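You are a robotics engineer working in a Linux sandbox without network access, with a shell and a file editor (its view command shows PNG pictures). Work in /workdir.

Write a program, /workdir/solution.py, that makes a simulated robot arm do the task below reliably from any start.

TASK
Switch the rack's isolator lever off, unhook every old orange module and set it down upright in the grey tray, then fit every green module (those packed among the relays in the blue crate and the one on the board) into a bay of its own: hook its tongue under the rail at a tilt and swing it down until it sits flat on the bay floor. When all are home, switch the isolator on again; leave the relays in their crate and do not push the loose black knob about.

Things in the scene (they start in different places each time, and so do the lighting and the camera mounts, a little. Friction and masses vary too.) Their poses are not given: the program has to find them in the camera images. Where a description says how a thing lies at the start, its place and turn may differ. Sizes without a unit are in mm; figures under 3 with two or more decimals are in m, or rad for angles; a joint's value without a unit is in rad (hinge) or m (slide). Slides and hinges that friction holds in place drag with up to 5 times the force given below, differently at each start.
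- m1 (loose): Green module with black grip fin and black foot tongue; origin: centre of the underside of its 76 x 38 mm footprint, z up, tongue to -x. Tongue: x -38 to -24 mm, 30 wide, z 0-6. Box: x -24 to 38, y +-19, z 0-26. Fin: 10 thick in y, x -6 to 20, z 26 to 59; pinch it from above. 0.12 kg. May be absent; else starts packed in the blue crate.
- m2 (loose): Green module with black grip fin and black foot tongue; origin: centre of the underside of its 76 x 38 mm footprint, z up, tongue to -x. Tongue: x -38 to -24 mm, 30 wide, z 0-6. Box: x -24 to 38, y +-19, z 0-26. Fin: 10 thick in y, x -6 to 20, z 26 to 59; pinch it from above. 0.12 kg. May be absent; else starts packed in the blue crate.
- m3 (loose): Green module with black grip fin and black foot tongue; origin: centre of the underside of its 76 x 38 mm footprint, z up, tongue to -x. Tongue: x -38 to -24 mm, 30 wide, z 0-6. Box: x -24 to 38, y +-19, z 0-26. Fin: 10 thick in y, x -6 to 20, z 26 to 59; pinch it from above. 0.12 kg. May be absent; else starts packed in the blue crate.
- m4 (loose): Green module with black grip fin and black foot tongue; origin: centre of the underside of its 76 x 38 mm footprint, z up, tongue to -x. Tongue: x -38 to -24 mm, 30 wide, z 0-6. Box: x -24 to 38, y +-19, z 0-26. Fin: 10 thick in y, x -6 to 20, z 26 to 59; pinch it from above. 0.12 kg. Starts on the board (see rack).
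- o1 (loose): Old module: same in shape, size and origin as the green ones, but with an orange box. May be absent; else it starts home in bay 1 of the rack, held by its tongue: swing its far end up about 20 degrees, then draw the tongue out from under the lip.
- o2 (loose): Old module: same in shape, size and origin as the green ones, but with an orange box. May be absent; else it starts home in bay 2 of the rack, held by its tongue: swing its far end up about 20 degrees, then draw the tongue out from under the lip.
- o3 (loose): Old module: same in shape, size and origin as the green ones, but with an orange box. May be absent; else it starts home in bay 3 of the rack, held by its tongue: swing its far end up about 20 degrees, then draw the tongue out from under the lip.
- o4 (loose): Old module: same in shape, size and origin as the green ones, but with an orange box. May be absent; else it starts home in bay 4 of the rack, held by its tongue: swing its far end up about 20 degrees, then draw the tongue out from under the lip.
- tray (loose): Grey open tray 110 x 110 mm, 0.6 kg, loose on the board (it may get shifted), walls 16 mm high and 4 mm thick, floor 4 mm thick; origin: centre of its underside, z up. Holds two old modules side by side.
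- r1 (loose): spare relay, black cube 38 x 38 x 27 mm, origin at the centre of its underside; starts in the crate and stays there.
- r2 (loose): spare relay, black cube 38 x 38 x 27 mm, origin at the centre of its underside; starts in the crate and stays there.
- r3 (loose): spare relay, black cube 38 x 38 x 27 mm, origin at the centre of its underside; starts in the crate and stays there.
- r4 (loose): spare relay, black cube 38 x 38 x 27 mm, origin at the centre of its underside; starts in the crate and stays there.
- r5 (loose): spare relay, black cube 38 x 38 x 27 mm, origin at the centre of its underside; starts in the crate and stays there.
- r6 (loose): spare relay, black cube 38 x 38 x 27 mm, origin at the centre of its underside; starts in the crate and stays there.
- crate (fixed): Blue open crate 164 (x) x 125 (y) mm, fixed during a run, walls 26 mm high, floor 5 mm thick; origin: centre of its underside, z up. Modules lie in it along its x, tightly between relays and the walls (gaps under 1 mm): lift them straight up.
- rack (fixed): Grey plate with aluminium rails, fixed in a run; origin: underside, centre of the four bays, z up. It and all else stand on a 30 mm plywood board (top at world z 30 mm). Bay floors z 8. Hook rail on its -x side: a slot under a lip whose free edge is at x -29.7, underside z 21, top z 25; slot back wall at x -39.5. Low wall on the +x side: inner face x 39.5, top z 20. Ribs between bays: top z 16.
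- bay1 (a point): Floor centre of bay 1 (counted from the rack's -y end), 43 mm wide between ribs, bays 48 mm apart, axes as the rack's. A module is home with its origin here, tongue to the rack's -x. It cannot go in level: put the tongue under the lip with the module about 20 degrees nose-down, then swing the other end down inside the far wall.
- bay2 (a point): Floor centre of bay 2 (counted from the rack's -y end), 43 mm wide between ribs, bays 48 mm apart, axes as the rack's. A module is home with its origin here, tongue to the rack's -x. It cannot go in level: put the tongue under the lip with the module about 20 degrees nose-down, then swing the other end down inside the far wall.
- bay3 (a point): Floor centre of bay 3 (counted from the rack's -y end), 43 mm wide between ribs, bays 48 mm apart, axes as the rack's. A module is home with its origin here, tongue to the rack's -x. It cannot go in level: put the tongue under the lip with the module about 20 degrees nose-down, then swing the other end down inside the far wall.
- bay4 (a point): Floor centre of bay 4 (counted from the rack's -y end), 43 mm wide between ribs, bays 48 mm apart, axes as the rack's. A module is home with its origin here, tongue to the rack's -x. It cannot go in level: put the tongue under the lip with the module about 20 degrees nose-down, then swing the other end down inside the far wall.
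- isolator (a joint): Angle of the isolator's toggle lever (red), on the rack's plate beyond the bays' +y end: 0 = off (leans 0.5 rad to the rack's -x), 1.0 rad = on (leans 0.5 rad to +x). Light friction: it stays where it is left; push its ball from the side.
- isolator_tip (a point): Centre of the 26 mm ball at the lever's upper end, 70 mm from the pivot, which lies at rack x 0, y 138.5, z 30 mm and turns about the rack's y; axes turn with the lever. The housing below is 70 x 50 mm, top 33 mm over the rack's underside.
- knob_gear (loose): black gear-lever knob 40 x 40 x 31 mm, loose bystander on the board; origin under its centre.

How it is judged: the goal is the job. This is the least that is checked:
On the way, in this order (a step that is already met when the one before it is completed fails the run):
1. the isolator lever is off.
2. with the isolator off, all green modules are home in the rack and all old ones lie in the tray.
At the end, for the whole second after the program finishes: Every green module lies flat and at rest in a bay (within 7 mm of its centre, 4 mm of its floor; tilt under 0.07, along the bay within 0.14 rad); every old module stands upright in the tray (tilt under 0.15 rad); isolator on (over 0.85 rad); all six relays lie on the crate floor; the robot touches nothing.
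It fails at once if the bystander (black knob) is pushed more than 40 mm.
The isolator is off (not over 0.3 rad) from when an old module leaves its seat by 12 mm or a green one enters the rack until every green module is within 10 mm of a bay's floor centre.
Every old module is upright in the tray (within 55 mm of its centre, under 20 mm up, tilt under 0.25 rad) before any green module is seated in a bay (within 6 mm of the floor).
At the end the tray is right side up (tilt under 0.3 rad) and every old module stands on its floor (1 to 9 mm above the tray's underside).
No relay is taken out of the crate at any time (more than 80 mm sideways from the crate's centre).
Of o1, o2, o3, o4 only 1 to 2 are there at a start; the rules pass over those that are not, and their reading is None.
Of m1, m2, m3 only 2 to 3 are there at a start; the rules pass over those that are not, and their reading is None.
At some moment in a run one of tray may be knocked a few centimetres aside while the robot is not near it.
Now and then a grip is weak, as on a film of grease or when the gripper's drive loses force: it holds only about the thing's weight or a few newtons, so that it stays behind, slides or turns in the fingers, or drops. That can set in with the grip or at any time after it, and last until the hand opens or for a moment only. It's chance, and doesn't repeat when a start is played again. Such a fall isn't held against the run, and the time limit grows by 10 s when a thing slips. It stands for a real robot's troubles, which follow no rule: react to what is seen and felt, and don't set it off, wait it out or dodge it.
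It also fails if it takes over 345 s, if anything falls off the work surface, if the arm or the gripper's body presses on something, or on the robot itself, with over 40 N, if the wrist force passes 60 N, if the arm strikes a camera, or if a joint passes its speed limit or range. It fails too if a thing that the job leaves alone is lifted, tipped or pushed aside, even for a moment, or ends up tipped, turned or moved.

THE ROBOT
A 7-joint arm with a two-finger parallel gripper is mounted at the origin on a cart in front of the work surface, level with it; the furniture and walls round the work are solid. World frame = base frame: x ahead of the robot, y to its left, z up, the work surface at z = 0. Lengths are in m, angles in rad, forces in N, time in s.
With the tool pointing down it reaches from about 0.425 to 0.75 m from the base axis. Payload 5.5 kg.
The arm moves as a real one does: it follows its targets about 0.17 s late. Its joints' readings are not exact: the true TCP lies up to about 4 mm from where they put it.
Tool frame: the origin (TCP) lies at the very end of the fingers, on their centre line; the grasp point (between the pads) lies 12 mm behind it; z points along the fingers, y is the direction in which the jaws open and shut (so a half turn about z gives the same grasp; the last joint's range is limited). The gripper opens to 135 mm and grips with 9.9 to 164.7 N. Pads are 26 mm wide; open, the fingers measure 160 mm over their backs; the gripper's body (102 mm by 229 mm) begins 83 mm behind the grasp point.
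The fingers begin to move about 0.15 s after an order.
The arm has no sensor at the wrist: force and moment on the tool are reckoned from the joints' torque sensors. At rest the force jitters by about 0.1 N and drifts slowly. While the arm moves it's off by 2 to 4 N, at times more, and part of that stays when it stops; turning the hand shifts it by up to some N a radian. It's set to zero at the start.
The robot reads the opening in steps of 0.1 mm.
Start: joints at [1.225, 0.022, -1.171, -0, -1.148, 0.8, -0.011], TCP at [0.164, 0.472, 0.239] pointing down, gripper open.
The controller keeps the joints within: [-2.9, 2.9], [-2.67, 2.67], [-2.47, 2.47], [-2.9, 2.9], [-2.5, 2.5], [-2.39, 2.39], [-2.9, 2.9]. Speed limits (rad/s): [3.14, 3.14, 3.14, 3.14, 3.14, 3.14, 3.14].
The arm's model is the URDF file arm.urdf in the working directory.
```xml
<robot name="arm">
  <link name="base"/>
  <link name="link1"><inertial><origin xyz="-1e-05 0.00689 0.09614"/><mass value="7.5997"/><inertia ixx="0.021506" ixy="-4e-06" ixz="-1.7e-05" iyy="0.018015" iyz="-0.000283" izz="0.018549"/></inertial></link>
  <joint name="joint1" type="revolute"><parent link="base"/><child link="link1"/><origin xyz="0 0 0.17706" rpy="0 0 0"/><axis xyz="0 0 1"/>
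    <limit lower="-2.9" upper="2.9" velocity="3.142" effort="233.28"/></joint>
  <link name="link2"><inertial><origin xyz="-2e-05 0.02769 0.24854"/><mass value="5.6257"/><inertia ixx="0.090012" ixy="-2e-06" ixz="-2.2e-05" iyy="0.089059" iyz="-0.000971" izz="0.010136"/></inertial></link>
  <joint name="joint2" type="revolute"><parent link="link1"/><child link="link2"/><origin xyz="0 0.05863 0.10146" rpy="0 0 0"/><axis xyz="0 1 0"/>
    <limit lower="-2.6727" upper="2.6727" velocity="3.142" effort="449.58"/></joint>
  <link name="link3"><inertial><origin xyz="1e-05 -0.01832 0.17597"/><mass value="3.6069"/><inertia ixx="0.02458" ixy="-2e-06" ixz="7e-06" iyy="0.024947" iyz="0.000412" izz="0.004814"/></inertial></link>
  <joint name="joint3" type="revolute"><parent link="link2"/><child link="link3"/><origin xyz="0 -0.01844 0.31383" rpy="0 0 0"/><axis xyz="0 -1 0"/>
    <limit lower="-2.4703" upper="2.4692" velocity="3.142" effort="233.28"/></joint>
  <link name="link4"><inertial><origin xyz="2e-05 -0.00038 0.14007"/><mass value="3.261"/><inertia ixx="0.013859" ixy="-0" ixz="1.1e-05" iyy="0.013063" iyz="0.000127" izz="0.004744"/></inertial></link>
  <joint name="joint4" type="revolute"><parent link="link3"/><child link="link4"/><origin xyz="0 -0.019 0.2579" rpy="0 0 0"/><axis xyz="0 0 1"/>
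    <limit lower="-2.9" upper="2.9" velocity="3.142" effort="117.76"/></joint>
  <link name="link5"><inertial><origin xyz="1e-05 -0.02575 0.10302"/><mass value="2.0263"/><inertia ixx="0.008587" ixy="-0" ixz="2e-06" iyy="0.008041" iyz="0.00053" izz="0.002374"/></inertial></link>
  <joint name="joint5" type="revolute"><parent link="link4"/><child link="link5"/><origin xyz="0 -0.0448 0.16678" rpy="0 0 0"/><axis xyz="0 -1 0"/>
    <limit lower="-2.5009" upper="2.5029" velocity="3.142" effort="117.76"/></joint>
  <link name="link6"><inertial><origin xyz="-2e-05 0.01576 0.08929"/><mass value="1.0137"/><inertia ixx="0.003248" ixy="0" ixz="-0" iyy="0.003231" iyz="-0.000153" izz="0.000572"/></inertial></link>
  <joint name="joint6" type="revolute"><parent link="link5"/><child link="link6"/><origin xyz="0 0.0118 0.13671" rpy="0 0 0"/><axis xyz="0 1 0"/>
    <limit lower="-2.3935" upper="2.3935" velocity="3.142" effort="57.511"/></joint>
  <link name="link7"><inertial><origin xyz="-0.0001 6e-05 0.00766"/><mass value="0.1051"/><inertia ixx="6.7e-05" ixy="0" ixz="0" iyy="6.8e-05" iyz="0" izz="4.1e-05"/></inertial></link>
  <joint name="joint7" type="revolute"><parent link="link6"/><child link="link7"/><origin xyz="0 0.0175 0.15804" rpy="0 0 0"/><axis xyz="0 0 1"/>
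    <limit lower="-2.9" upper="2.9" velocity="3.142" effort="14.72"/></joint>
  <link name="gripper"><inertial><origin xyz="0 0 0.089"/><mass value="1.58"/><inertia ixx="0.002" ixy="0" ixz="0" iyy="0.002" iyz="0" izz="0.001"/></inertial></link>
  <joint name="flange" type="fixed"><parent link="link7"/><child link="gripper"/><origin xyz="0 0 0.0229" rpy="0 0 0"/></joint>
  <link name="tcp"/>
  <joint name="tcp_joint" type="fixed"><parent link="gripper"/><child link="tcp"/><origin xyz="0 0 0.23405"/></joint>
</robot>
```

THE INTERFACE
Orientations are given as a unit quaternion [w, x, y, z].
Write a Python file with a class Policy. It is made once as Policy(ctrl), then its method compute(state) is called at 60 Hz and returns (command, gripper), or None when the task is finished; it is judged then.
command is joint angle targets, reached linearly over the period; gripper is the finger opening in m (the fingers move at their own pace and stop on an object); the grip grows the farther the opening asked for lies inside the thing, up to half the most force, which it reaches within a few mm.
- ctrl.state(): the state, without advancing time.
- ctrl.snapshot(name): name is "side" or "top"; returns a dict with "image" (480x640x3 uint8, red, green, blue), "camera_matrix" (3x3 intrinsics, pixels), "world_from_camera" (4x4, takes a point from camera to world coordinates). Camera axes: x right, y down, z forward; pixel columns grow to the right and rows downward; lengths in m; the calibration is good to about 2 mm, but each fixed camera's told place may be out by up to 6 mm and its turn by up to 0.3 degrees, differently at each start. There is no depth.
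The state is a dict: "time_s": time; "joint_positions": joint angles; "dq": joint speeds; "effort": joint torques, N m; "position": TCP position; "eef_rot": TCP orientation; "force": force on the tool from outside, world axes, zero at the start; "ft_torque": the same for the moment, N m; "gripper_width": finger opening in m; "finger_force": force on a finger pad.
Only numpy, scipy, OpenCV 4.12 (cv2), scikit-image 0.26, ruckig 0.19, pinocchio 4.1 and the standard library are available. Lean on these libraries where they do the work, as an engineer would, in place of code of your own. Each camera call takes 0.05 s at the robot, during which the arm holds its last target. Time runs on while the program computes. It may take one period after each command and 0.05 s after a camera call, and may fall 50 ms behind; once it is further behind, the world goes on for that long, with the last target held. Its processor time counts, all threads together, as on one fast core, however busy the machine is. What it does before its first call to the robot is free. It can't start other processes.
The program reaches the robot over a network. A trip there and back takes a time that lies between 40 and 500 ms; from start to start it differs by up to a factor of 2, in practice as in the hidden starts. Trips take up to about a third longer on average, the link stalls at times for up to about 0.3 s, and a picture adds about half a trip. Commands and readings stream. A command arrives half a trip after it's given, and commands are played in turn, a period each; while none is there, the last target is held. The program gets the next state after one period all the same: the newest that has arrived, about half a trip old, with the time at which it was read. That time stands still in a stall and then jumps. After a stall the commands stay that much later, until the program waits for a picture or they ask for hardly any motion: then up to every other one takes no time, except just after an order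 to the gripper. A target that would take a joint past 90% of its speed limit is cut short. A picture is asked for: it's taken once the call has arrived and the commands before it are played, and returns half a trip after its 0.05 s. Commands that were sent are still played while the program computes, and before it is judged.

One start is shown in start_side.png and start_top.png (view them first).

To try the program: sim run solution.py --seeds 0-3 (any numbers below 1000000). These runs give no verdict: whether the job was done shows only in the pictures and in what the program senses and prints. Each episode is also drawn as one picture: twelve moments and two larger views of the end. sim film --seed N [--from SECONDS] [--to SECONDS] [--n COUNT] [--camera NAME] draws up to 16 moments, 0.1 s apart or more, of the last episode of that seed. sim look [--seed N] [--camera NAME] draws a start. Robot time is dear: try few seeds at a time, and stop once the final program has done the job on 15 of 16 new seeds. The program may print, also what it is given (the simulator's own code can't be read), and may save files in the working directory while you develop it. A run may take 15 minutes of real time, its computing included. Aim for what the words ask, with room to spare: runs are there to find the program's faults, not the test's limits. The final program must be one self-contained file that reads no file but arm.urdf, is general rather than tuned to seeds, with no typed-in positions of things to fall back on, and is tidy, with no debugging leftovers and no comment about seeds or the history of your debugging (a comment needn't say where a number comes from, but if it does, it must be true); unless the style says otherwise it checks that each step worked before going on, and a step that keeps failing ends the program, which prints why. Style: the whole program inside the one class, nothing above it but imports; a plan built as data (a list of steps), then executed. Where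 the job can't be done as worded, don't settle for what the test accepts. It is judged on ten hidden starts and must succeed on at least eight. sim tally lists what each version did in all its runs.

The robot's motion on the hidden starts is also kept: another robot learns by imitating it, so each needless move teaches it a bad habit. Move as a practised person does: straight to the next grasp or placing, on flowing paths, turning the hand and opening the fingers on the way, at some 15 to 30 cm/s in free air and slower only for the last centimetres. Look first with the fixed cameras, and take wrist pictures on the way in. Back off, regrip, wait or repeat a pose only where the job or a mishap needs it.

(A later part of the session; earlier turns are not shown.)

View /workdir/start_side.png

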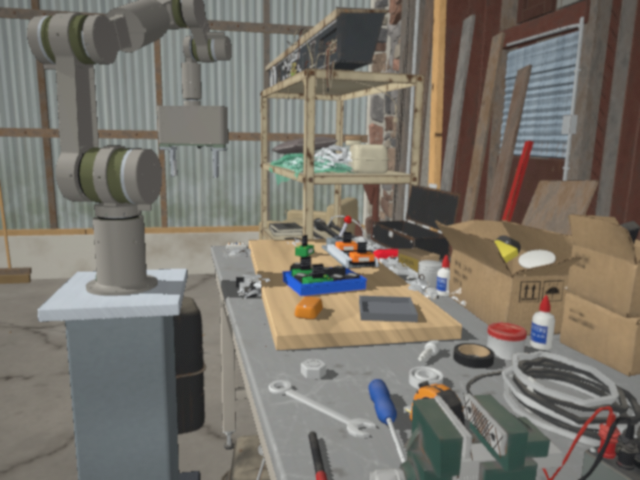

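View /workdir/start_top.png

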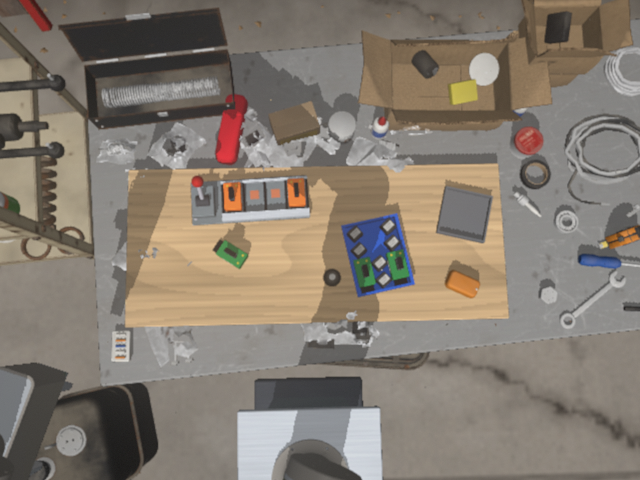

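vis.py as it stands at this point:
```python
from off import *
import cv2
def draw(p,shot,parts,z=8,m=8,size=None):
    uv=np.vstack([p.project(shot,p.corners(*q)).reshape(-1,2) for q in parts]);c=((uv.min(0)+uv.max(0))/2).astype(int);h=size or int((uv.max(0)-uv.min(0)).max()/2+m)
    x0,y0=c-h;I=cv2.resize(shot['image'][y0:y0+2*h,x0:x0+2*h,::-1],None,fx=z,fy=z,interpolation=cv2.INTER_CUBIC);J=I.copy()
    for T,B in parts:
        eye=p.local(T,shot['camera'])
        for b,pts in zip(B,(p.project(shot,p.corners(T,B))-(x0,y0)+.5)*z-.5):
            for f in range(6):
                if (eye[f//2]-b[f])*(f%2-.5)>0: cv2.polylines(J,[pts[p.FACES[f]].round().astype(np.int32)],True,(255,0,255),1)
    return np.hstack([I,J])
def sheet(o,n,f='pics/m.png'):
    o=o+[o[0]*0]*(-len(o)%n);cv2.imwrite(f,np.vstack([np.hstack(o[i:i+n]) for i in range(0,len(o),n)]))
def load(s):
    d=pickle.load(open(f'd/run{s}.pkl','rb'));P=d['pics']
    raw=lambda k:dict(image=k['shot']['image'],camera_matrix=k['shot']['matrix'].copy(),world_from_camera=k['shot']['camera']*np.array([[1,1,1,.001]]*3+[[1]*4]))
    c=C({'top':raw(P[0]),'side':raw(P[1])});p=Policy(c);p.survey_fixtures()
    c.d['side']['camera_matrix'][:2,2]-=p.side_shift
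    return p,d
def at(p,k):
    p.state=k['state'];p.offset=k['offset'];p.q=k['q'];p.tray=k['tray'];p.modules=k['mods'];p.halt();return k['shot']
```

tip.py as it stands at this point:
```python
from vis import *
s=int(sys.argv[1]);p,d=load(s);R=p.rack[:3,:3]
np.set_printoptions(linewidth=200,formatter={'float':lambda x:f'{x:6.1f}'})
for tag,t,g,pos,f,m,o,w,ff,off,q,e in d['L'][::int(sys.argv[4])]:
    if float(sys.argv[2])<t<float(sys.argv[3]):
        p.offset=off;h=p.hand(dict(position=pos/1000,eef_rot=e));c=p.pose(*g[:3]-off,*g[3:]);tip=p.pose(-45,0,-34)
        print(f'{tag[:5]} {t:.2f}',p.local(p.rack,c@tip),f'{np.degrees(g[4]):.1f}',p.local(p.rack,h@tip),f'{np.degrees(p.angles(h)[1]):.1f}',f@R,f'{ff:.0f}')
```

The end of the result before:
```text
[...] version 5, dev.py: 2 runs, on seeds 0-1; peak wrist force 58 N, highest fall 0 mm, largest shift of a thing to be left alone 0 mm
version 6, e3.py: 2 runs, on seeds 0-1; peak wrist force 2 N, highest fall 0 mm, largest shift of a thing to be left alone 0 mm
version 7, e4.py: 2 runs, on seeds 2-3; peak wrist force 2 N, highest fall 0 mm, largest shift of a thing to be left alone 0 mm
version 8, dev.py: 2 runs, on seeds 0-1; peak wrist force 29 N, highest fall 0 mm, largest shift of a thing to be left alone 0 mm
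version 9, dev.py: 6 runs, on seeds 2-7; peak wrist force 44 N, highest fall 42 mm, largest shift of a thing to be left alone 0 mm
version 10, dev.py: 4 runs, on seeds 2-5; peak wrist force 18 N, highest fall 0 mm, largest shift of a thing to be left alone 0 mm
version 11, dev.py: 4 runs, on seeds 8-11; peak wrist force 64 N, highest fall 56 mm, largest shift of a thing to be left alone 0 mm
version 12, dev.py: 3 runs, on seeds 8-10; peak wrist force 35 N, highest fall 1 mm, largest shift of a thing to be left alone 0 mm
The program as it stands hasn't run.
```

```bash
cd /workdir && export OMP_NUM_THREADS=1; cat o.txt; sed -n 713,720p solution.py; cat > t10.py <<'E'
from vis import *
p,d=load(10)
o=[]
for k in d['pics']:
    if k['state']['time_s']>45: print(k['tag'],k['name'],k['state']['time_s'])
ks=[k for k in d['pics'] if k['name']=='side' and k['tag'] in('confirm','resurvey','start')]
for k in ks[:6]:
    sh=at(p,k) if k['tray'] is not None else k['shot']
    c=p.project(sh,p.apply(p.rack,p.ball(.5))).astype(int)
    print(k['state']['time_s'],p.red_spots(sh,3,300),p.project(sh,p.apply(p.rack,p.ball(1))),p.project(sh,p.apply(p.rack,p.ball(0))))
    o.append(cv2.resize(sh['image'][c[1]-40:c[1]+30,c[0]-40:c[0]+40,::-1],None,fx=5,fy=5,interpolation=cv2.INTER_CUBIC))
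k=[k for k in d['pics'] if k['name']=='top'][-1]
c=p.project(k['shot'],k['tray'][:3,3]).astype(int)
o.append(cv2.resize(k['shot']['image'][c[1]-35:c[1]+35,c[0]-40:c[0]+40,::-1],None,fx=5,fy=5,interpolation=cv2.INTER_CUBIC))
sheet(o,4)
E
python t10.py
```

View /workdir/pics/m.png

```text
seed 8: ran (72.26 s, 0.47 s of it while the program computed)
  peaks (forces smoothed over 0.04 s; joint_speed as a share of its limit): {'wrist_N': 24.15, 'joint_speed': 0.67}
  printed:
    d/r1799226685.6995.pkl
      offset axis 0: -1.1
      felt [-0.1  1.1] at [468.  98.]
      offset axis 1: 1.1
      13.7 grip [-0.3 -0.  -1. ] 0.0
      18.5 place True tray [-1.1 -0.4  4. ] [-0.01  0.    0.  ]
      23.4 grip [ 5.3 -0.  -0.7] 0.0
    The back wall was not felt: the module may be sliding in the fingers
      tip -41.3
      31.8 place False 3 [-1.6  0.4  0.5] [ 0.01 -0.01  0.01]
      felt [-0.  -0.1] at [ 530. -158.]
      35.4 grip [ 1.9 -0.  -0.4] 0.112
    The back wall was not felt: the module may be sliding in the fingers
      tip -41.3
      47.0 place False 2 [-1.4  1.2  0.7] [ 0.01 -0.01  0.01]
      felt [0.  0.3] at [ 606. -201.]
      50.8 grip [ 0.9  0.  -0.4] -0.0
      tip -38.9
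      57.9 place False 1 [-1.2 -2.1  1.2] [ 0.01 -0.02  0.01]
      felt [0.  0.2] at [ 526. -234.]
      61.6 grip [-0.5  0.  -0.1] 0.0
      tip -38.6
      67.9 place False 0 [-1.1 -2.6  0.9] [ 0.01 -0.02  0.  ]
      offset axis 0: 4.2
    Done: the green modules are home, the old ones in the tray, the isolator is on
seed 9: ran (136.92 s, 1.47 s of it while the program computed)
  peaks (forces smoothed over 0.04 s; joint_speed as a share of its limit): {'wrist_N': 34.64, 'joint_speed': 0.47}
  printed:
    d/r1799226685.9263.pkl
      offset axis 0: -10.3
      felt [ 0.3 -2.6] at [611. 184.]
      offset axis 1: -2.6
      14.1 grip [-1.1  0.  -1.1] 0.0
      19.1 place True tray [  0.2 -26.8   6.1] [-0.01 -0.02 -0.06]
      felt [-0.  0.] at [616. 136.]
      24.5 grip [-0.7  0.  -0.2] -0.0
      29.3 place True tray [-0.6 19.8  4. ] [-0.02  0.    0.  ]
      felt [1.1 0.9] at [471. 120.]
      32.6 grip [4.2 0.  0. ] 0.0
      tip -39.7
      39.5 place False 3 [0.1 1.1 1.3] [ 0.01 -0.01  0.04]
      felt [-0.2  1. ] at [471. -27.]
      42.9 grip [3.2 0.  1.1] -0.0
      tip -37.0
      49.5 place False None [7.5 1.7 7.1] [-0.   -0.16  0.06]
    49.5 s, confirm: a module is not where it was put
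      53.0 place False None [7.6 1.7 7.3] [-0.   -0.16  0.06]
      felt [ 0.1 -0.7] at [618. 187.]
      67.9 grip [ 1.4 -0.   2.6] -0.0
      tip -35.6
      74.4 place False None [7.9 1.5 6.8] [ 0.   -0.16  0.04]
    74.4 s, confirm: a module is not where it was put
      77.8 place False None [7.9 1.5 6.7] [ 0.   -0.15  0.04]
      felt [ 0.1 -1. ] at [619. 187.]
      91.7 grip [2.4 0.  2. ] -0.0
      tip -35.5
      98.2 place False None [8.6 1.7 7.1] [ 0.   -0.16  0.05]
    98.2 s, confirm: a module is not where it was put
      101.6 place False None [8.6 1.8 7.1] [ 0.   -0.16  0.05]
      felt [ 0.1 -0.7] at [619. 187.]
      115.6 grip [1.5 0.  2.5] 0.0
      tip -37.7
      122.9 place False 2 [-0.1  0.9  1.7] [ 0.   -0.02  0.04]
      felt [-0.  0.] at [ 483. -102.]
      126.4 grip [ 1.3 -0.   1.3] 0.0
      tip -37.8
      132.5 place False 0 [ 0.5 -0.   0.1] [0.01 0.   0.  ]
      offset axis 0: 1.8
    Done: the green modules are home, the old ones in the tray, the isolator is on
seed 10: ran (75.77 s, 0.93 s of it while the program computed)
  peaks (forces smoothed over 0.04 s; joint_speed as a share of its limit): {'wrist_N': 10.88, 'joint_speed': 0.39}
  printed:
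    d/r1799226685.7825.pkl
      offset axis 0: 0.2
      felt [-0.7 -4.7] at [502. 265.]
      offset axis 1: -4.7
      14.4 grip [ 0.5  0.  -2.3] -0.0
      19.8 place True tray [ -1.5 -24.    4. ] [-0.  0.  0.]
      felt [0.1 0.4] at [489. 170.]
      25.6 grip [-0.2  0.  -1.6] 0.0
      30.4 place True tray [-1.6 22.9  4. ] [-0.  0.  0.]
      felt [0.1 0.2] at [533.   9.]
      34.1 grip [ 0.3  0.  -1.5] 0.0
      tip -38.8
      41.4 place False 3 [-1.5  0.1  0.6] [ 0.01 -0.    0.03]
      felt [-0.2  1.1] at [ 446. -129.]
      45.3 grip [ 0.2 -0.  -1.4] -0.0
      tip -39.9
      53.5 place False 2 [-1.7 -0.4  0.6] [ 0.01 -0.    0.03]
      felt [-0.   0.3] at [ 527. -157.]
      57.3 grip [-1.   0.  -1.2] 0.0
      tip -38.6
      63.5 place False 0 [-2.  -1.3  0.3] [0.01 0.   0.01]
      offset axis 0: 3.7
    66.7 s, finish: the lever's ball is not to be seen
    69.5 s, resurvey: not all modules are to be seen
    71.1 s, resurvey: not all modules are to be seen
    72.6 s, resurvey: not all modules are to be seen
    74.3 s, resurvey: not all modules are to be seen
    Stopped: resurvey has failed 4 times
seed 8 drawn, picture: /workdir/pics/film_46_8.png
seed 9 drawn, picture: /workdir/pics/film_46_9.png
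seed 10 drawn, picture: /workdir/pics/film_46_10.png
3 run
                parts = [(turned, self.TRAY)] + [(turned @ load, self.MODULE) for load in loads]
                shares = self.paint(shot, parts, (x0, y0, x1 - x0, y1 - y0), 0.7)
                rim = cv2.dilate(1 - shares[..., 0], np.ones((7, 7))) * shares[..., 0]
                pattern = np.clip(shares[..., 1:3].sum(2) / 0.42, 0, 1) * (1 - shares[..., 0]) - rim
                scores = cv2.matchTemplate(scope, pattern, cv2.TM_CCORR) * 2 / np.abs(pattern).sum()
                matches.append((scores.max(), scores, turned))
            score, scores, turned = max(matches, key=lambda match: match[0])
            peak = np.array(cv2.minMaxLoc(cv2.resize(scores, None, fx=5, fy=5, interpolation=cv2.INTER_CUBIC))[3])
hook side 45.3333
confirm top 53.5083
hook side 57.2667
confirm top 63.525
confirm side 66.6917
resurvey side 69.075
resurvey top 69.525
resurvey side 70.6583
resurvey top 71.075
resurvey side 72.2167
resurvey top 72.6417
resurvey side 73.8
resurvey top 74.2583
0.7083 [array([306.56, 215.3 ]), array([384.34, 254.8 ]), array([446.81, 263.3 ]), array([551.76, 307.33]), array([632.12, 454.15])] [309.02 218.2 ] [288.29 217.84]
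6.8167 [array([288.6 , 215.84]), array([384.34, 254.79]), array([446.81, 263.3 ]), array([551.76, 307.33]), array([632.12, 454.15])] [307.99 216.04] [287.26 215.67]
66.6917 [array([307.18, 216.13]), array([384.35, 254.79]), array([446.81, 263.31]), array([551.76, 307.33]), array([632.12, 454.14]), array([588.72, 460.53])] [307.99 216.04] [287.26 215.67]
69.075 [array([307.17, 215.46]), array([384.35, 254.79]), array([446.82, 263.3 ]), array([551.77, 307.32]), array([632.12, 454.13])] [307.99 216.04] [287.26 215.67]
70.6583 [array([307.17, 215.46]), array([384.35, 254.79]), array([446.81, 263.31]), array([551.77, 307.33]), array([632.13, 454.14])] [307.99 216.04] [287.26 215.67]
72.2167 [array([307.17, 215.46]), array([384.35, 254.79]), array([446.8 , 263.32]), array([551.76, 307.32]), array([632.12, 454.14])] [307.99 216.04] [287.26 215.67]
```

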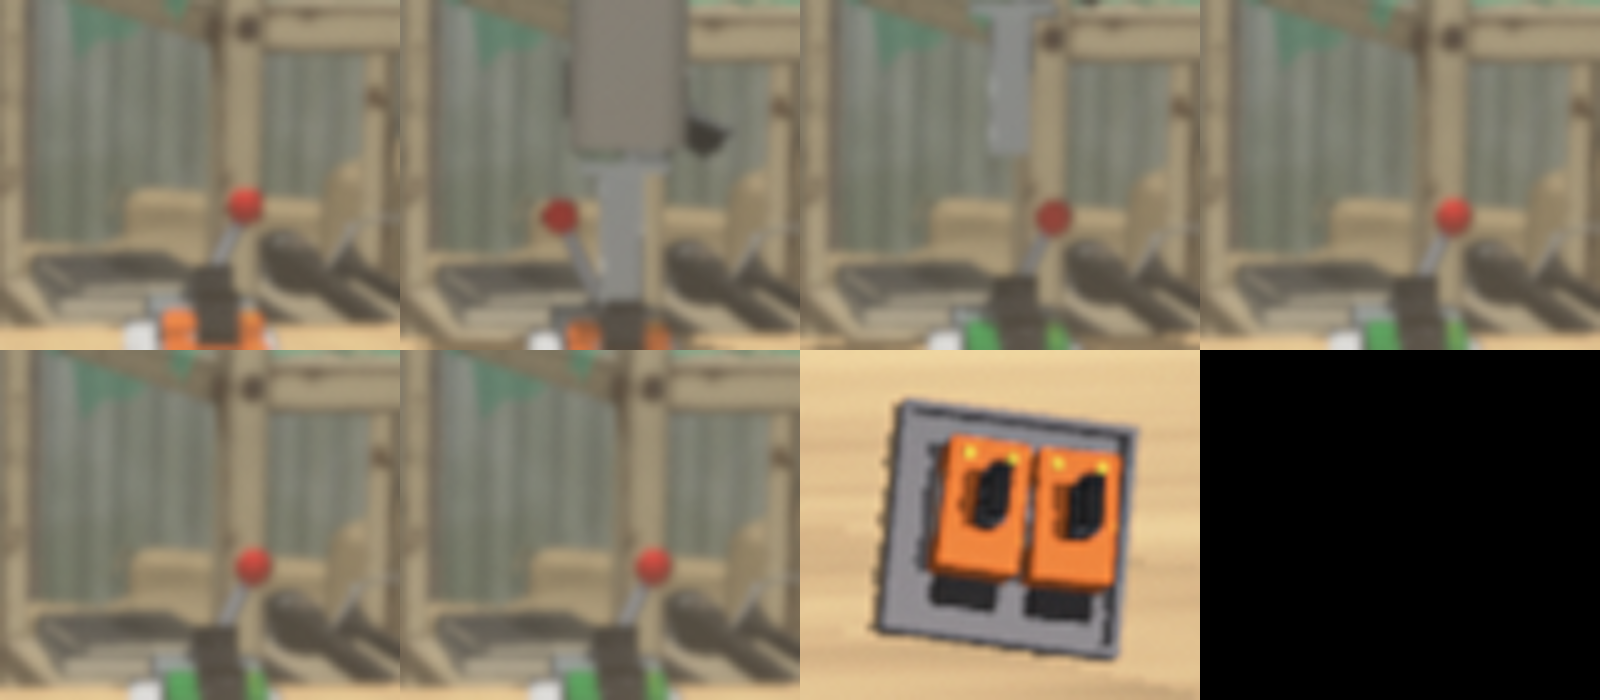

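```bash
cd /workdir && export OMP_NUM_THREADS=1; python tip.py 8 23.4 30 9; echo; python tip.py 8 36 44 12; echo; python tip.py 10 34.5 39 8; echo;  python tip.py 9 43.5 48 8
```

```text
hook 23.49 [ -22.9   72.0   77.3] -20.1 [ -23.9   71.6   78.6] -20.0 [  -1.2    3.9   -2.5] 16
hook 23.65 [ -21.7   72.0   66.8] -20.1 [ -23.4   71.6   78.1] -20.0 [  -1.7    3.7   -2.6] 16
hook 23.80 [ -19.5   72.0   46.5] -20.1 [ -23.0   71.7   76.9] -20.0 [  -1.7    4.4   -1.2] 16
hook 23.93 [ -18.0   72.0   30.9] -20.1 [ -21.7   72.0   69.8] -20.1 [  -0.7    3.1    0.3] 16
hook 24.07 [ -17.9   72.0   24.4] -20.1 [ -20.3   72.1   54.5] -20.0 [   0.6    4.8   -1.8] 16
hook 24.25 [ -18.1   72.0   19.1] -20.1 [ -19.0   72.2   35.3] -20.0 [  -1.5    5.0   -2.9] 16
hook 24.39 [ -18.9   72.0   14.5] -20.1 [ -18.4   72.1   26.7] -20.0 [  -1.2    3.8   -2.7] 16
hook 24.55 [ -21.5   72.0   12.1] -20.1 [ -18.0   71.8   20.7] -20.1 [   0.1    3.9   -0.7] 16
hook 24.70 [ -24.6   72.0   11.1] -20.1 [ -18.7   71.5   15.5] -20.0 [  -1.0    4.1   -1.3] 16
hook 24.85 [ -27.6   72.0   11.1] -20.1 [ -21.0   71.3   12.5] -20.0 [   0.4    4.3   -1.9] 16
hook 24.99 [ -30.6   72.0   11.0] -20.1 [ -23.6   71.7   11.6] -20.0 [   1.2    5.2   -1.9] 16
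hook 25.13 [ -33.5   72.0   11.0] -20.1 [ -25.5   72.7   11.8] -20.2 [   0.3    4.4   -2.0] 16
hook 25.29 [ -34.8   72.0   10.9] -20.1 [ -29.1   72.5   11.5] -20.1 [   0.5    4.5   -2.2] 16
hook 25.43 [ -34.8   72.0   10.9] -20.1 [ -32.4   72.1   11.2] -20.1 [  -0.4    3.8   -2.7] 16
hook 25.59 [ -34.8   72.0   10.9] -20.1 [ -34.2   72.1   11.1] -20.1 [  -0.2    4.0   -2.4] 16
hook 25.75 [ -35.0   72.0   10.9] -20.1 [ -34.7   72.0   11.0] -20.1 [  -0.1    4.0   -2.5] 16
hook 25.90 [ -36.2   72.0   10.9] -20.1 [ -34.8   72.0   11.0] -20.1 [  -0.0    4.2   -2.6] 16
hook 26.05 [ -36.6   72.0   10.9] -20.1 [ -35.1   72.0   10.9] -20.1 [  -0.4    3.8   -2.2] 16
hook 26.06 [ -36.6   72.0   10.9] -20.1 [ -35.2   72.0   10.9] -20.1 [  -0.3    3.8   -2.2] 16
hook 26.35 [ -36.8   72.0   10.9] -20.1 [ -36.5   72.0   11.0] -20.1 [   0.8    4.0   -2.4] 16
hook 26.48 [ -38.0   72.0   10.9] -20.1 [ -36.6   72.0   10.9] -20.1 [   0.8    4.1   -2.2] 16
hook 26.63 [ -38.4   72.0   10.9] -20.1 [ -36.8   72.0   10.9] -20.1 [   1.0    3.9   -2.5] 16
hook 26.80 [ -38.4   72.0   10.9] -20.1 [ -37.7   72.0   10.9] -20.1 [  -0.1    4.9   -2.7] 16
swing 26.93 [ -38.3   72.0   10.9] -20.1 [ -38.2   72.0   10.9] -20.1 [   0.0    4.7   -2.6] 16
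swing 27.10 [ -37.0   72.0   10.9] -19.6 [ -38.3   72.0   11.0] -20.1 [   0.0    4.5   -2.3] 16
swing 27.25 [ -36.5   72.0   10.7] -17.6 [ -38.4   72.0   11.0] -20.1 [   0.1    4.5   -2.3] 16
swing 27.40 [ -37.0   72.0   10.5] -15.0 [ -36.9   70.9   10.8] -19.7 [  -1.2    4.0   -2.1] 16
swing 27.55 [ -37.5   72.0   10.2] -12.5 [ -37.0   72.0   10.7] -18.0 [  -0.5    4.4   -1.4] 16
swing 27.70 [ -37.7   72.0   10.0] -9.9 [ -37.0   71.7   10.6] -15.7 [  -1.3    4.6   -0.7] 16
swing 27.85 [ -37.7   72.0    9.7] -7.3 [ -37.0   71.5   10.6] -13.2 [  -0.4    4.9    0.4] 16
swing 28.00 [ -37.6   72.0    9.4] -4.7 [ -37.1   71.4   10.4] -10.7 [  -0.6    4.8    1.1] 16
swing 28.14 [ -37.2   72.0    8.9] -2.2 [ -37.3   71.3   10.2] -8.3 [  -1.5    4.9    0.2] 16
swing 28.28 [ -36.8   72.0    8.5] -0.3 [ -37.3   71.3    9.8] -5.8 [  -0.5    5.4    0.4] 16
swing 28.45 [ -36.8   72.0    8.5] 0.0 [ -37.2   71.2    9.3] -3.0 [  -0.5    3.4    0.4] 16
swing 28.60 [ -36.8   72.0    8.5] 0.0 [ -37.4   71.2    8.7] -1.0 [  -1.5    4.1    2.3] 16
swing 28.75 [ -36.8   72.0    9.0] 0.0 [ -37.2   71.5    8.5] -0.2 [  -2.1    4.3    1.7] 16
swing 28.89 [ -36.8   72.0   17.4] 0.0 [ -36.8   71.9    8.4] -0.1 [  -2.0    4.4    0.4] 0
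swing 29.04 [ -36.8   72.0   34.2] 0.0 [ -36.7   72.0    9.3] -0.0 [  -1.5    4.4   -0.2] 0
reach 29.20 [ -36.5   68.7   52.4] 0.0 [ -37.0   71.9   15.1] 0.1 [  -0.8    4.2   -2.1] 0
reach 29.33 [ -34.4   41.8   59.8] 0.0 [ -37.0   71.9   27.4] 0.1 [  -0.9    4.7   -2.1] 0
reach 29.50 [ -31.2    0.8   60.0] 0.0 [ -36.3   68.9   46.9] -0.0 [  -1.2    6.0   -0.2] 0
reach 29.65 [ -27.9  -40.6   60.0] 0.0 [ -35.1   48.2   56.9] 0.0 [  -1.5    5.1    0.2] 0
reach 29.80 [ -24.6  -82.0   60.0] 0.0 [ -29.0   13.1   62.1] -0.3 [  -1.2    4.3   -0.5] 0
reach 29.94 [ -21.4 -123.4   60.0] 0.0 [ -25.2  -25.1   63.3] -0.4 [  -0.0    5.9   -0.9] 0

hook 36.19 [ -26.4   24.0   24.9] -13.7 [ -26.0   23.6   44.9] -15.4 [  -0.8    5.3   -2.3] 29
hook 36.39 [ -27.0   24.0   18.2] -13.7 [ -28.5   23.3   28.9] -13.7 [  -0.7    3.6   -2.8] 29
hook 36.58 [ -30.3   24.0   14.7] -13.7 [ -24.6   24.3   25.3] -13.9 [  -1.8    4.3   -2.0] 29
hook 36.79 [ -34.4   24.0   13.9] -13.7 [ -26.4   23.7   17.6] -13.8 [   2.6    4.0    0.4] 29
hook 36.97 [ -38.4   24.0   13.9] -13.7 [ -26.9   23.6   16.1] -14.1 [  13.1    3.1    4.0] 29
hook 37.18 [ -42.2   24.0   13.8] -13.7 [ -34.8   23.2   13.4] -13.6 [   0.5    4.1   -2.1] 29
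hook 37.39 [ -43.3   24.0   13.8] -13.7 [ -37.9   24.4   14.4] -13.8 [   8.8    1.4   -4.4] 29
hook 37.59 [ -43.3   24.0   13.8] -13.7 [ -39.6   25.2   14.9] -14.0 [   9.4    0.1   -2.6] 29
hook 37.79 [ -43.3   24.0   13.8] -13.7 [ -40.0   25.4   15.0] -14.0 [   9.5    1.0   -2.7] 29
hook 37.98 [ -43.3   24.0   13.8] -13.7 [ -40.0   25.4   15.0] -14.0 [   9.2    0.9   -2.5] 29
hook 38.19 [ -43.3   24.0   13.8] -13.7 [ -40.0   25.4   15.0] -14.0 [   9.2    0.9   -2.4] 29
hook 38.39 [ -43.3   24.0   13.8] -13.7 [ -40.0   25.4   15.0] -14.0 [   9.2    0.9   -2.4] 29
hook 38.58 [ -43.3   24.0   13.8] -13.7 [ -40.0   25.4   15.0] -14.0 [   9.3    0.9   -2.4] 29
hook 38.79 [ -43.5   24.0   13.8] -13.7 [ -40.0   25.4   15.0] -14.0 [   9.3    0.9   -2.4] 29
hook 38.98 [ -45.0   24.0   13.8] -13.7 [ -40.0   25.4   15.0] -14.0 [   9.2    1.0   -2.4] 29
hook 39.19 [ -45.1   24.0   13.8] -13.7 [ -40.5   25.6   15.1] -14.0 [   9.5    1.3   -2.4] 29
hook 39.39 [ -45.1   24.0   13.8] -13.7 [ -41.0   25.9   15.2] -14.1 [   9.6    1.7   -2.3] 29
hook 39.59 [ -45.1   24.0   13.8] -13.7 [ -41.0   25.9   15.2] -14.1 [   9.8    1.3   -2.4] 29
hook 39.79 [ -45.1   24.0   13.8] -13.7 [ -41.0   25.9   15.2] -14.1 [   9.8    1.2   -2.5] 29
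hook 39.99 [ -45.1   24.0   13.8] -13.7 [ -41.0   26.0   15.2] -14.1 [   9.8    1.3   -2.5] 29
hook 40.17 [ -45.1   24.0   13.8] -13.7 [ -41.0   25.9   15.2] -14.1 [   9.8    1.2   -2.5] 29
hook 40.38 [ -45.1   24.0   13.8] -13.7 [ -41.0   25.9   15.3] -14.1 [   9.9    1.2   -2.4] 29
hook 40.59 [ -46.3   24.0   13.8] -13.7 [ -41.0   25.9   15.2] -14.1 [   9.8    1.3   -2.5] 29
hook 40.79 [ -46.9   24.0   13.8] -13.7 [ -41.2   25.9   15.3] -14.1 [  10.2    1.2   -2.0] 29
hook 40.98 [ -46.9   24.0   13.8] -13.7 [ -41.9   26.4   15.4] -14.2 [  10.6    1.1   -1.6] 29
hook 41.19 [ -46.9   24.0   13.8] -13.7 [ -42.1   26.5   15.4] -14.2 [   9.7    1.8   -1.4] 29
hook 41.38 [ -46.9   24.0   13.8] -13.7 [ -42.1   26.5   15.4] -14.2 [  10.0    1.6   -1.8] 29
hook 41.59 [ -46.9   24.0   13.8] -13.7 [ -42.1   26.5   15.4] -14.2 [   9.9    1.6   -1.8] 29
hook 41.79 [ -46.9   24.0   13.8] -13.7 [ -42.1   26.5   15.4] -14.2 [   9.9    1.7   -1.8] 29
hook 41.98 [ -46.9   24.0   13.8] -13.7 [ -42.1   26.5   15.4] -14.2 [   9.9    1.7   -1.8] 29
swing 42.19 [ -46.2   24.0   13.8] -13.6 [ -42.1   26.5   15.4] -14.2 [   9.9    1.7   -1.8] 29
swing 42.39 [ -44.8   24.0   13.9] -11.5 [ -42.1   26.5   15.4] -14.2 [   9.9    1.7   -1.8] 29
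swing 42.58 [ -45.2   24.0   14.1] -8.1 [ -41.9   26.2   14.6] -13.7 [   5.5    3.6   -1.3] 29
swing 42.79 [ -45.6   24.0   14.2] -4.6 [ -41.9   26.0   14.6] -11.0 [   5.3    6.7   -0.6] 29
swing 42.99 [ -45.3   24.0   14.4] -1.2 [ -41.9   25.8   14.7] -7.9 [   5.8    6.4   -0.7] 29
swing 43.19 [ -44.8   24.0   14.3] 2.2 [ -41.9   25.6   14.8] -4.5 [   5.8    5.5    1.1] 29
swing 43.39 [ -44.0   24.0   14.1] 5.5 [ -41.8   25.3   14.8] -1.1 [   5.2    5.4    0.6] 29
swing 43.59 [ -43.7   24.0   14.0] 6.4 [ -41.7   25.0   14.5] 2.4 [   5.1    6.5    0.9] 29
swing 43.78 [ -43.7   24.0   14.0] 6.4 [ -43.0   24.8   15.6] 5.1 [  -2.4    4.4   22.4] 29
swing 43.99 [ -43.3   24.0   17.7] 6.4 [ -44.3   24.5   14.7] 6.0 [  -0.9    4.6    1.3] 0

hook 34.62 [ -22.3   72.0   32.4] -20.1 [ -23.0   72.0   76.1] -20.1 [   1.2   -0.4    0.9] 29
hook 34.73 [ -22.3   72.0   24.3] -20.1 [ -22.8   72.3   69.4] -20.1 [   1.0    0.7    0.0] 29
hook 34.88 [ -22.5   72.0   19.6] -20.1 [ -22.7   72.7   51.3] -20.1 [   0.2    0.7    0.2] 29
hook 35.02 [ -22.7   72.0   14.9] -20.1 [ -22.6   72.0   35.4] -20.0 [   0.7    0.2   -0.2] 29
hook 35.14 [ -23.8   72.0   11.3] -20.1 [ -22.6   71.8   26.4] -20.0 [   0.2    0.3   -0.9] 29
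hook 35.28 [ -26.3   72.0    9.4] -20.1 [ -22.5   71.9   20.5] -20.0 [   0.4    0.1   -0.0] 29
hook 35.37 [ -29.0   72.0    8.7] -20.1 [ -22.5   71.9   17.6] -20.0 [   0.1    1.4    0.4] 29
hook 35.55 [ -31.7   72.0    8.6] -20.1 [ -23.3   71.3   12.0] -20.0 [   1.2    1.0    0.6] 29
hook 35.67 [ -34.4   72.0    8.5] -20.1 [ -25.3   71.3    9.7] -20.0 [   2.1    0.8   -0.4] 29
hook 35.82 [ -37.1   72.0    8.5] -20.1 [ -28.3   71.7    9.0] -20.0 [   2.0    1.2   -0.1] 29
hook 35.94 [ -38.9   72.0    8.5] -20.1 [ -30.5   72.4    9.0] -20.1 [   1.2    0.6   -0.3] 29
hook 36.08 [ -39.3   72.0    8.5] -20.1 [ -32.9   73.1    9.2] -20.2 [   2.3    1.3    0.1] 29
hook 36.21 [ -39.3   72.0    8.5] -20.1 [ -35.9   72.4    8.8] -20.1 [   1.2    1.4   -0.1] 29
hook 36.35 [ -39.3   72.0    8.5] -20.1 [ -37.9   72.1    8.8] -20.1 [   5.1    0.6   -0.5] 29
swing 36.48 [ -39.3   72.0    8.5] -20.1 [ -38.0   72.0    9.1] -20.2 [   7.8    0.4   -1.1] 29
swing 36.61 [ -38.8   72.0    8.4] -19.8 [ -38.0   72.0    9.1] -20.2 [   8.0    0.7   -1.0] 29
swing 36.74 [ -38.5   72.0    8.4] -18.2 [ -38.0   72.0    9.1] -20.2 [   8.2    0.7   -1.1] 29
swing 36.88 [ -39.0   72.0    8.4] -15.9 [ -38.0   72.0    9.1] -20.2 [   8.2    0.8   -1.1] 29
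swing 37.00 [ -39.5   72.0    8.4] -13.6 [ -37.6   71.0    9.0] -20.0 [   0.7   -0.2    0.8] 29
swing 37.12 [ -39.9   72.0    8.3] -11.3 [ -38.0   71.8    9.0] -18.7 [   4.6   -0.1   -0.1] 29
swing 37.28 [ -40.1   72.0    8.3] -9.0 [ -38.2   72.4    8.9] -16.3 [   3.6    1.1   -0.1] 29
swing 37.42 [ -40.1   72.0    8.3] -6.7 [ -38.4   72.5    9.0] -14.2 [   4.7    2.3   -1.4] 29
swing 37.55 [ -40.0   72.0    8.1] -4.4 [ -38.6   72.4    9.0] -12.0 [   4.4    1.9   -1.0] 29
swing 37.68 [ -39.7   72.0    7.9] -2.2 [ -38.7   72.4    9.0] -9.8 [   3.8    1.9   -1.3] 29
swing 37.82 [ -39.4   72.0    7.7] -0.4 [ -38.9   72.3    9.0] -7.5 [   2.9    2.1   -0.2] 29
swing 37.95 [ -39.3   72.0    7.7] -0.0 [ -39.0   72.1    8.8] -5.2 [   3.9    3.1   -0.4] 29
swing 38.08 [ -39.3   72.0    7.7] -0.0 [ -39.1   72.0    8.5] -3.2 [   2.1    1.2   -1.1] 29
swing 38.18 [ -39.3   72.0    7.7] -0.0 [ -39.2   71.9    8.2] -1.6 [   3.1    0.6   -0.6] 29
swing 38.35 [ -39.3   72.0   10.4] -0.0 [ -39.3   72.0    7.9] -0.4 [   2.5    1.1   -0.5] 29
swing 38.47 [ -39.3   72.0   21.7] -0.0 [ -40.1   71.7    7.7] -0.0 [  -0.6    0.8    0.1] 0
reach 38.58 [ -39.3   72.0   37.7] -0.0 [ -40.3   71.7    7.7] 0.0 [  -0.6    0.9   -0.4] 0
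reach 38.74 [ -39.3   67.0   53.8] -0.0 [ -39.3   72.1    9.7] -0.0 [   0.2    0.2   -1.7] 0
reach 38.85 [ -39.2   40.4   59.8] 0.0 [ -39.9   71.7   14.8] 0.1 [  -0.2    1.2   -1.5] 0

hook 43.62 [ -20.6   24.0   24.8] -20.1 [ -22.8   24.2   48.8] -19.9 [  -1.1   -1.4   -2.5] 29
hook 43.76 [ -20.7   24.0   20.1] -20.1 [ -21.9   24.2   35.5] -19.9 [  -2.4   -1.5   -1.4] 29
hook 43.89 [ -21.4   24.0   16.0] -20.1 [ -21.2   23.9   27.8] -20.0 [  -2.3   -1.0   -1.7] 29
hook 44.01 [ -23.5   24.0   13.5] -20.1 [ -20.9   23.9   23.4] -20.0 [  -1.4   -2.4   -2.8] 29
hook 44.16 [ -26.2   24.0   12.3] -20.1 [ -21.0   23.9   18.5] -20.1 [  -1.2   -1.4   -2.3] 29
hook 44.29 [ -28.9   24.0   12.1] -20.1 [ -22.8   23.4   13.9] -19.9 [  -2.5   -0.8   -3.2] 29
hook 44.42 [ -31.6   24.0   12.1] -20.1 [ -24.9   23.2   12.6] -20.0 [  -0.8   -2.1   -2.0] 29
hook 44.56 [ -34.3   24.0   12.0] -20.1 [ -27.5   23.6   12.4] -20.0 [  -1.4   -1.5   -1.7] 29
hook 44.69 [ -36.8   24.0   12.0] -20.1 [ -30.1   24.0   12.4] -20.1 [  -0.3   -1.5   -2.9] 29
hook 44.82 [ -37.8   24.0   12.0] -20.1 [ -32.2   24.2   12.4] -20.1 [  -0.1   -0.9   -2.5] 29
swing 44.96 [ -37.8   24.0   12.0] -20.1 [ -34.8   24.2   12.0] -20.1 [   4.4   -1.3   -8.5] 29
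swing 45.07 [ -37.0   24.0   12.0] -20.0 [ -36.4   24.1   11.7] -20.1 [   5.9   -1.1  -11.6] 29
swing 45.19 [ -35.1   24.0   11.9] -19.3 [ -37.2   24.0   11.6] -20.1 [   6.0   -1.3  -11.4] 29
swing 45.35 [ -34.8   24.0   11.8] -17.3 [ -37.3   24.0   11.5] -20.1 [   6.0   -1.3  -11.6] 29
swing 45.46 [ -35.2   24.0   11.7] -15.0 [ -36.7   24.2   11.5] -20.0 [  -1.5   -1.7   -4.9] 29
swing 45.62 [ -35.6   24.0   11.6] -12.7 [ -34.6   24.1   12.4] -18.9 [  -2.8   -1.9   -4.4] 29
swing 45.76 [ -35.8   24.0   11.5] -10.5 [ -34.0   24.1   12.8] -16.9 [  -2.5   -2.0   -1.7] 29
swing 45.88 [ -35.8   24.0   11.3] -8.2 [ -34.1   23.9   13.0] -14.9 [  -3.2   -1.7   -2.3] 29
swing 46.02 [ -35.7   24.0   11.2] -5.9 [ -34.4   23.7   13.0] -12.6 [  -2.1   -2.2   -1.7] 29
swing 46.16 [ -35.4   24.0   10.9] -3.6 [ -34.5   23.6   12.9] -10.2 [  -2.8   -1.3   -0.9] 29
swing 46.29 [ -34.9   24.0   10.5] -1.4 [ -34.4   23.6   12.8] -7.9 [  -2.8   -0.2   -1.3] 29
swing 46.42 [ -34.6   24.0   10.3] -0.1 [ -34.2   23.6   12.6] -5.6 [  -4.0   -1.5   -2.6] 29
swing 46.52 [ -34.6   24.0   10.3] -0.0 [ -33.8   23.6   13.9] -4.0 [ -10.5   -2.4   21.6] 29
swing 46.67 [ -34.6   24.0   10.3] -0.0 [ -33.1   23.8   15.1] -1.8 [ -12.7   -1.4   27.0] 29
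swing 46.83 [ -34.6   24.0   10.6] -0.0 [ -34.2   23.8   14.9] -0.6 [ -15.2   -2.0   29.0] 29
swing 46.96 [ -34.6   24.0   16.3] -0.0 [ -34.6   23.5   12.7] -0.3 [  -1.6   -1.7   -1.1] 0
swing 47.09 [ -34.6   24.0   30.1] -0.0 [ -34.4   23.8   11.6] -0.2 [  -1.2   -1.1   -0.6] 0
reach 47.21 [ -34.9   23.4   46.6] -0.0 [ -33.4   24.3   13.8] -0.3 [  -1.8   -1.4   -1.0] 0
reach 47.36 [ -42.4   10.9   58.3] -0.0 [ -33.5   24.1   23.8] -0.2 [  -1.5   -1.3   -1.7] 0
reach 47.49 [ -60.0  -18.6   60.0] -0.0 [ -33.7   23.8   37.9] -0.2 [  -1.5   -2.0   -1.5] 0
reach 47.62 [ -79.4  -51.1   60.0] -0.0 [ -38.9   18.7   46.7] 0.3 [  -3.2    0.7   -3.3] 0
reach 47.75 [ -98.7  -83.5   60.0] -0.0 [ -46.0    0.4   56.9] -0.2 [   0.1    0.6   -0.4] 0
reach 47.89 [-118.1 -116.0   60.0] -0.0 [ -68.0  -31.0   60.1] 0.3 [  -2.2   -0.6   -0.6] 0
```

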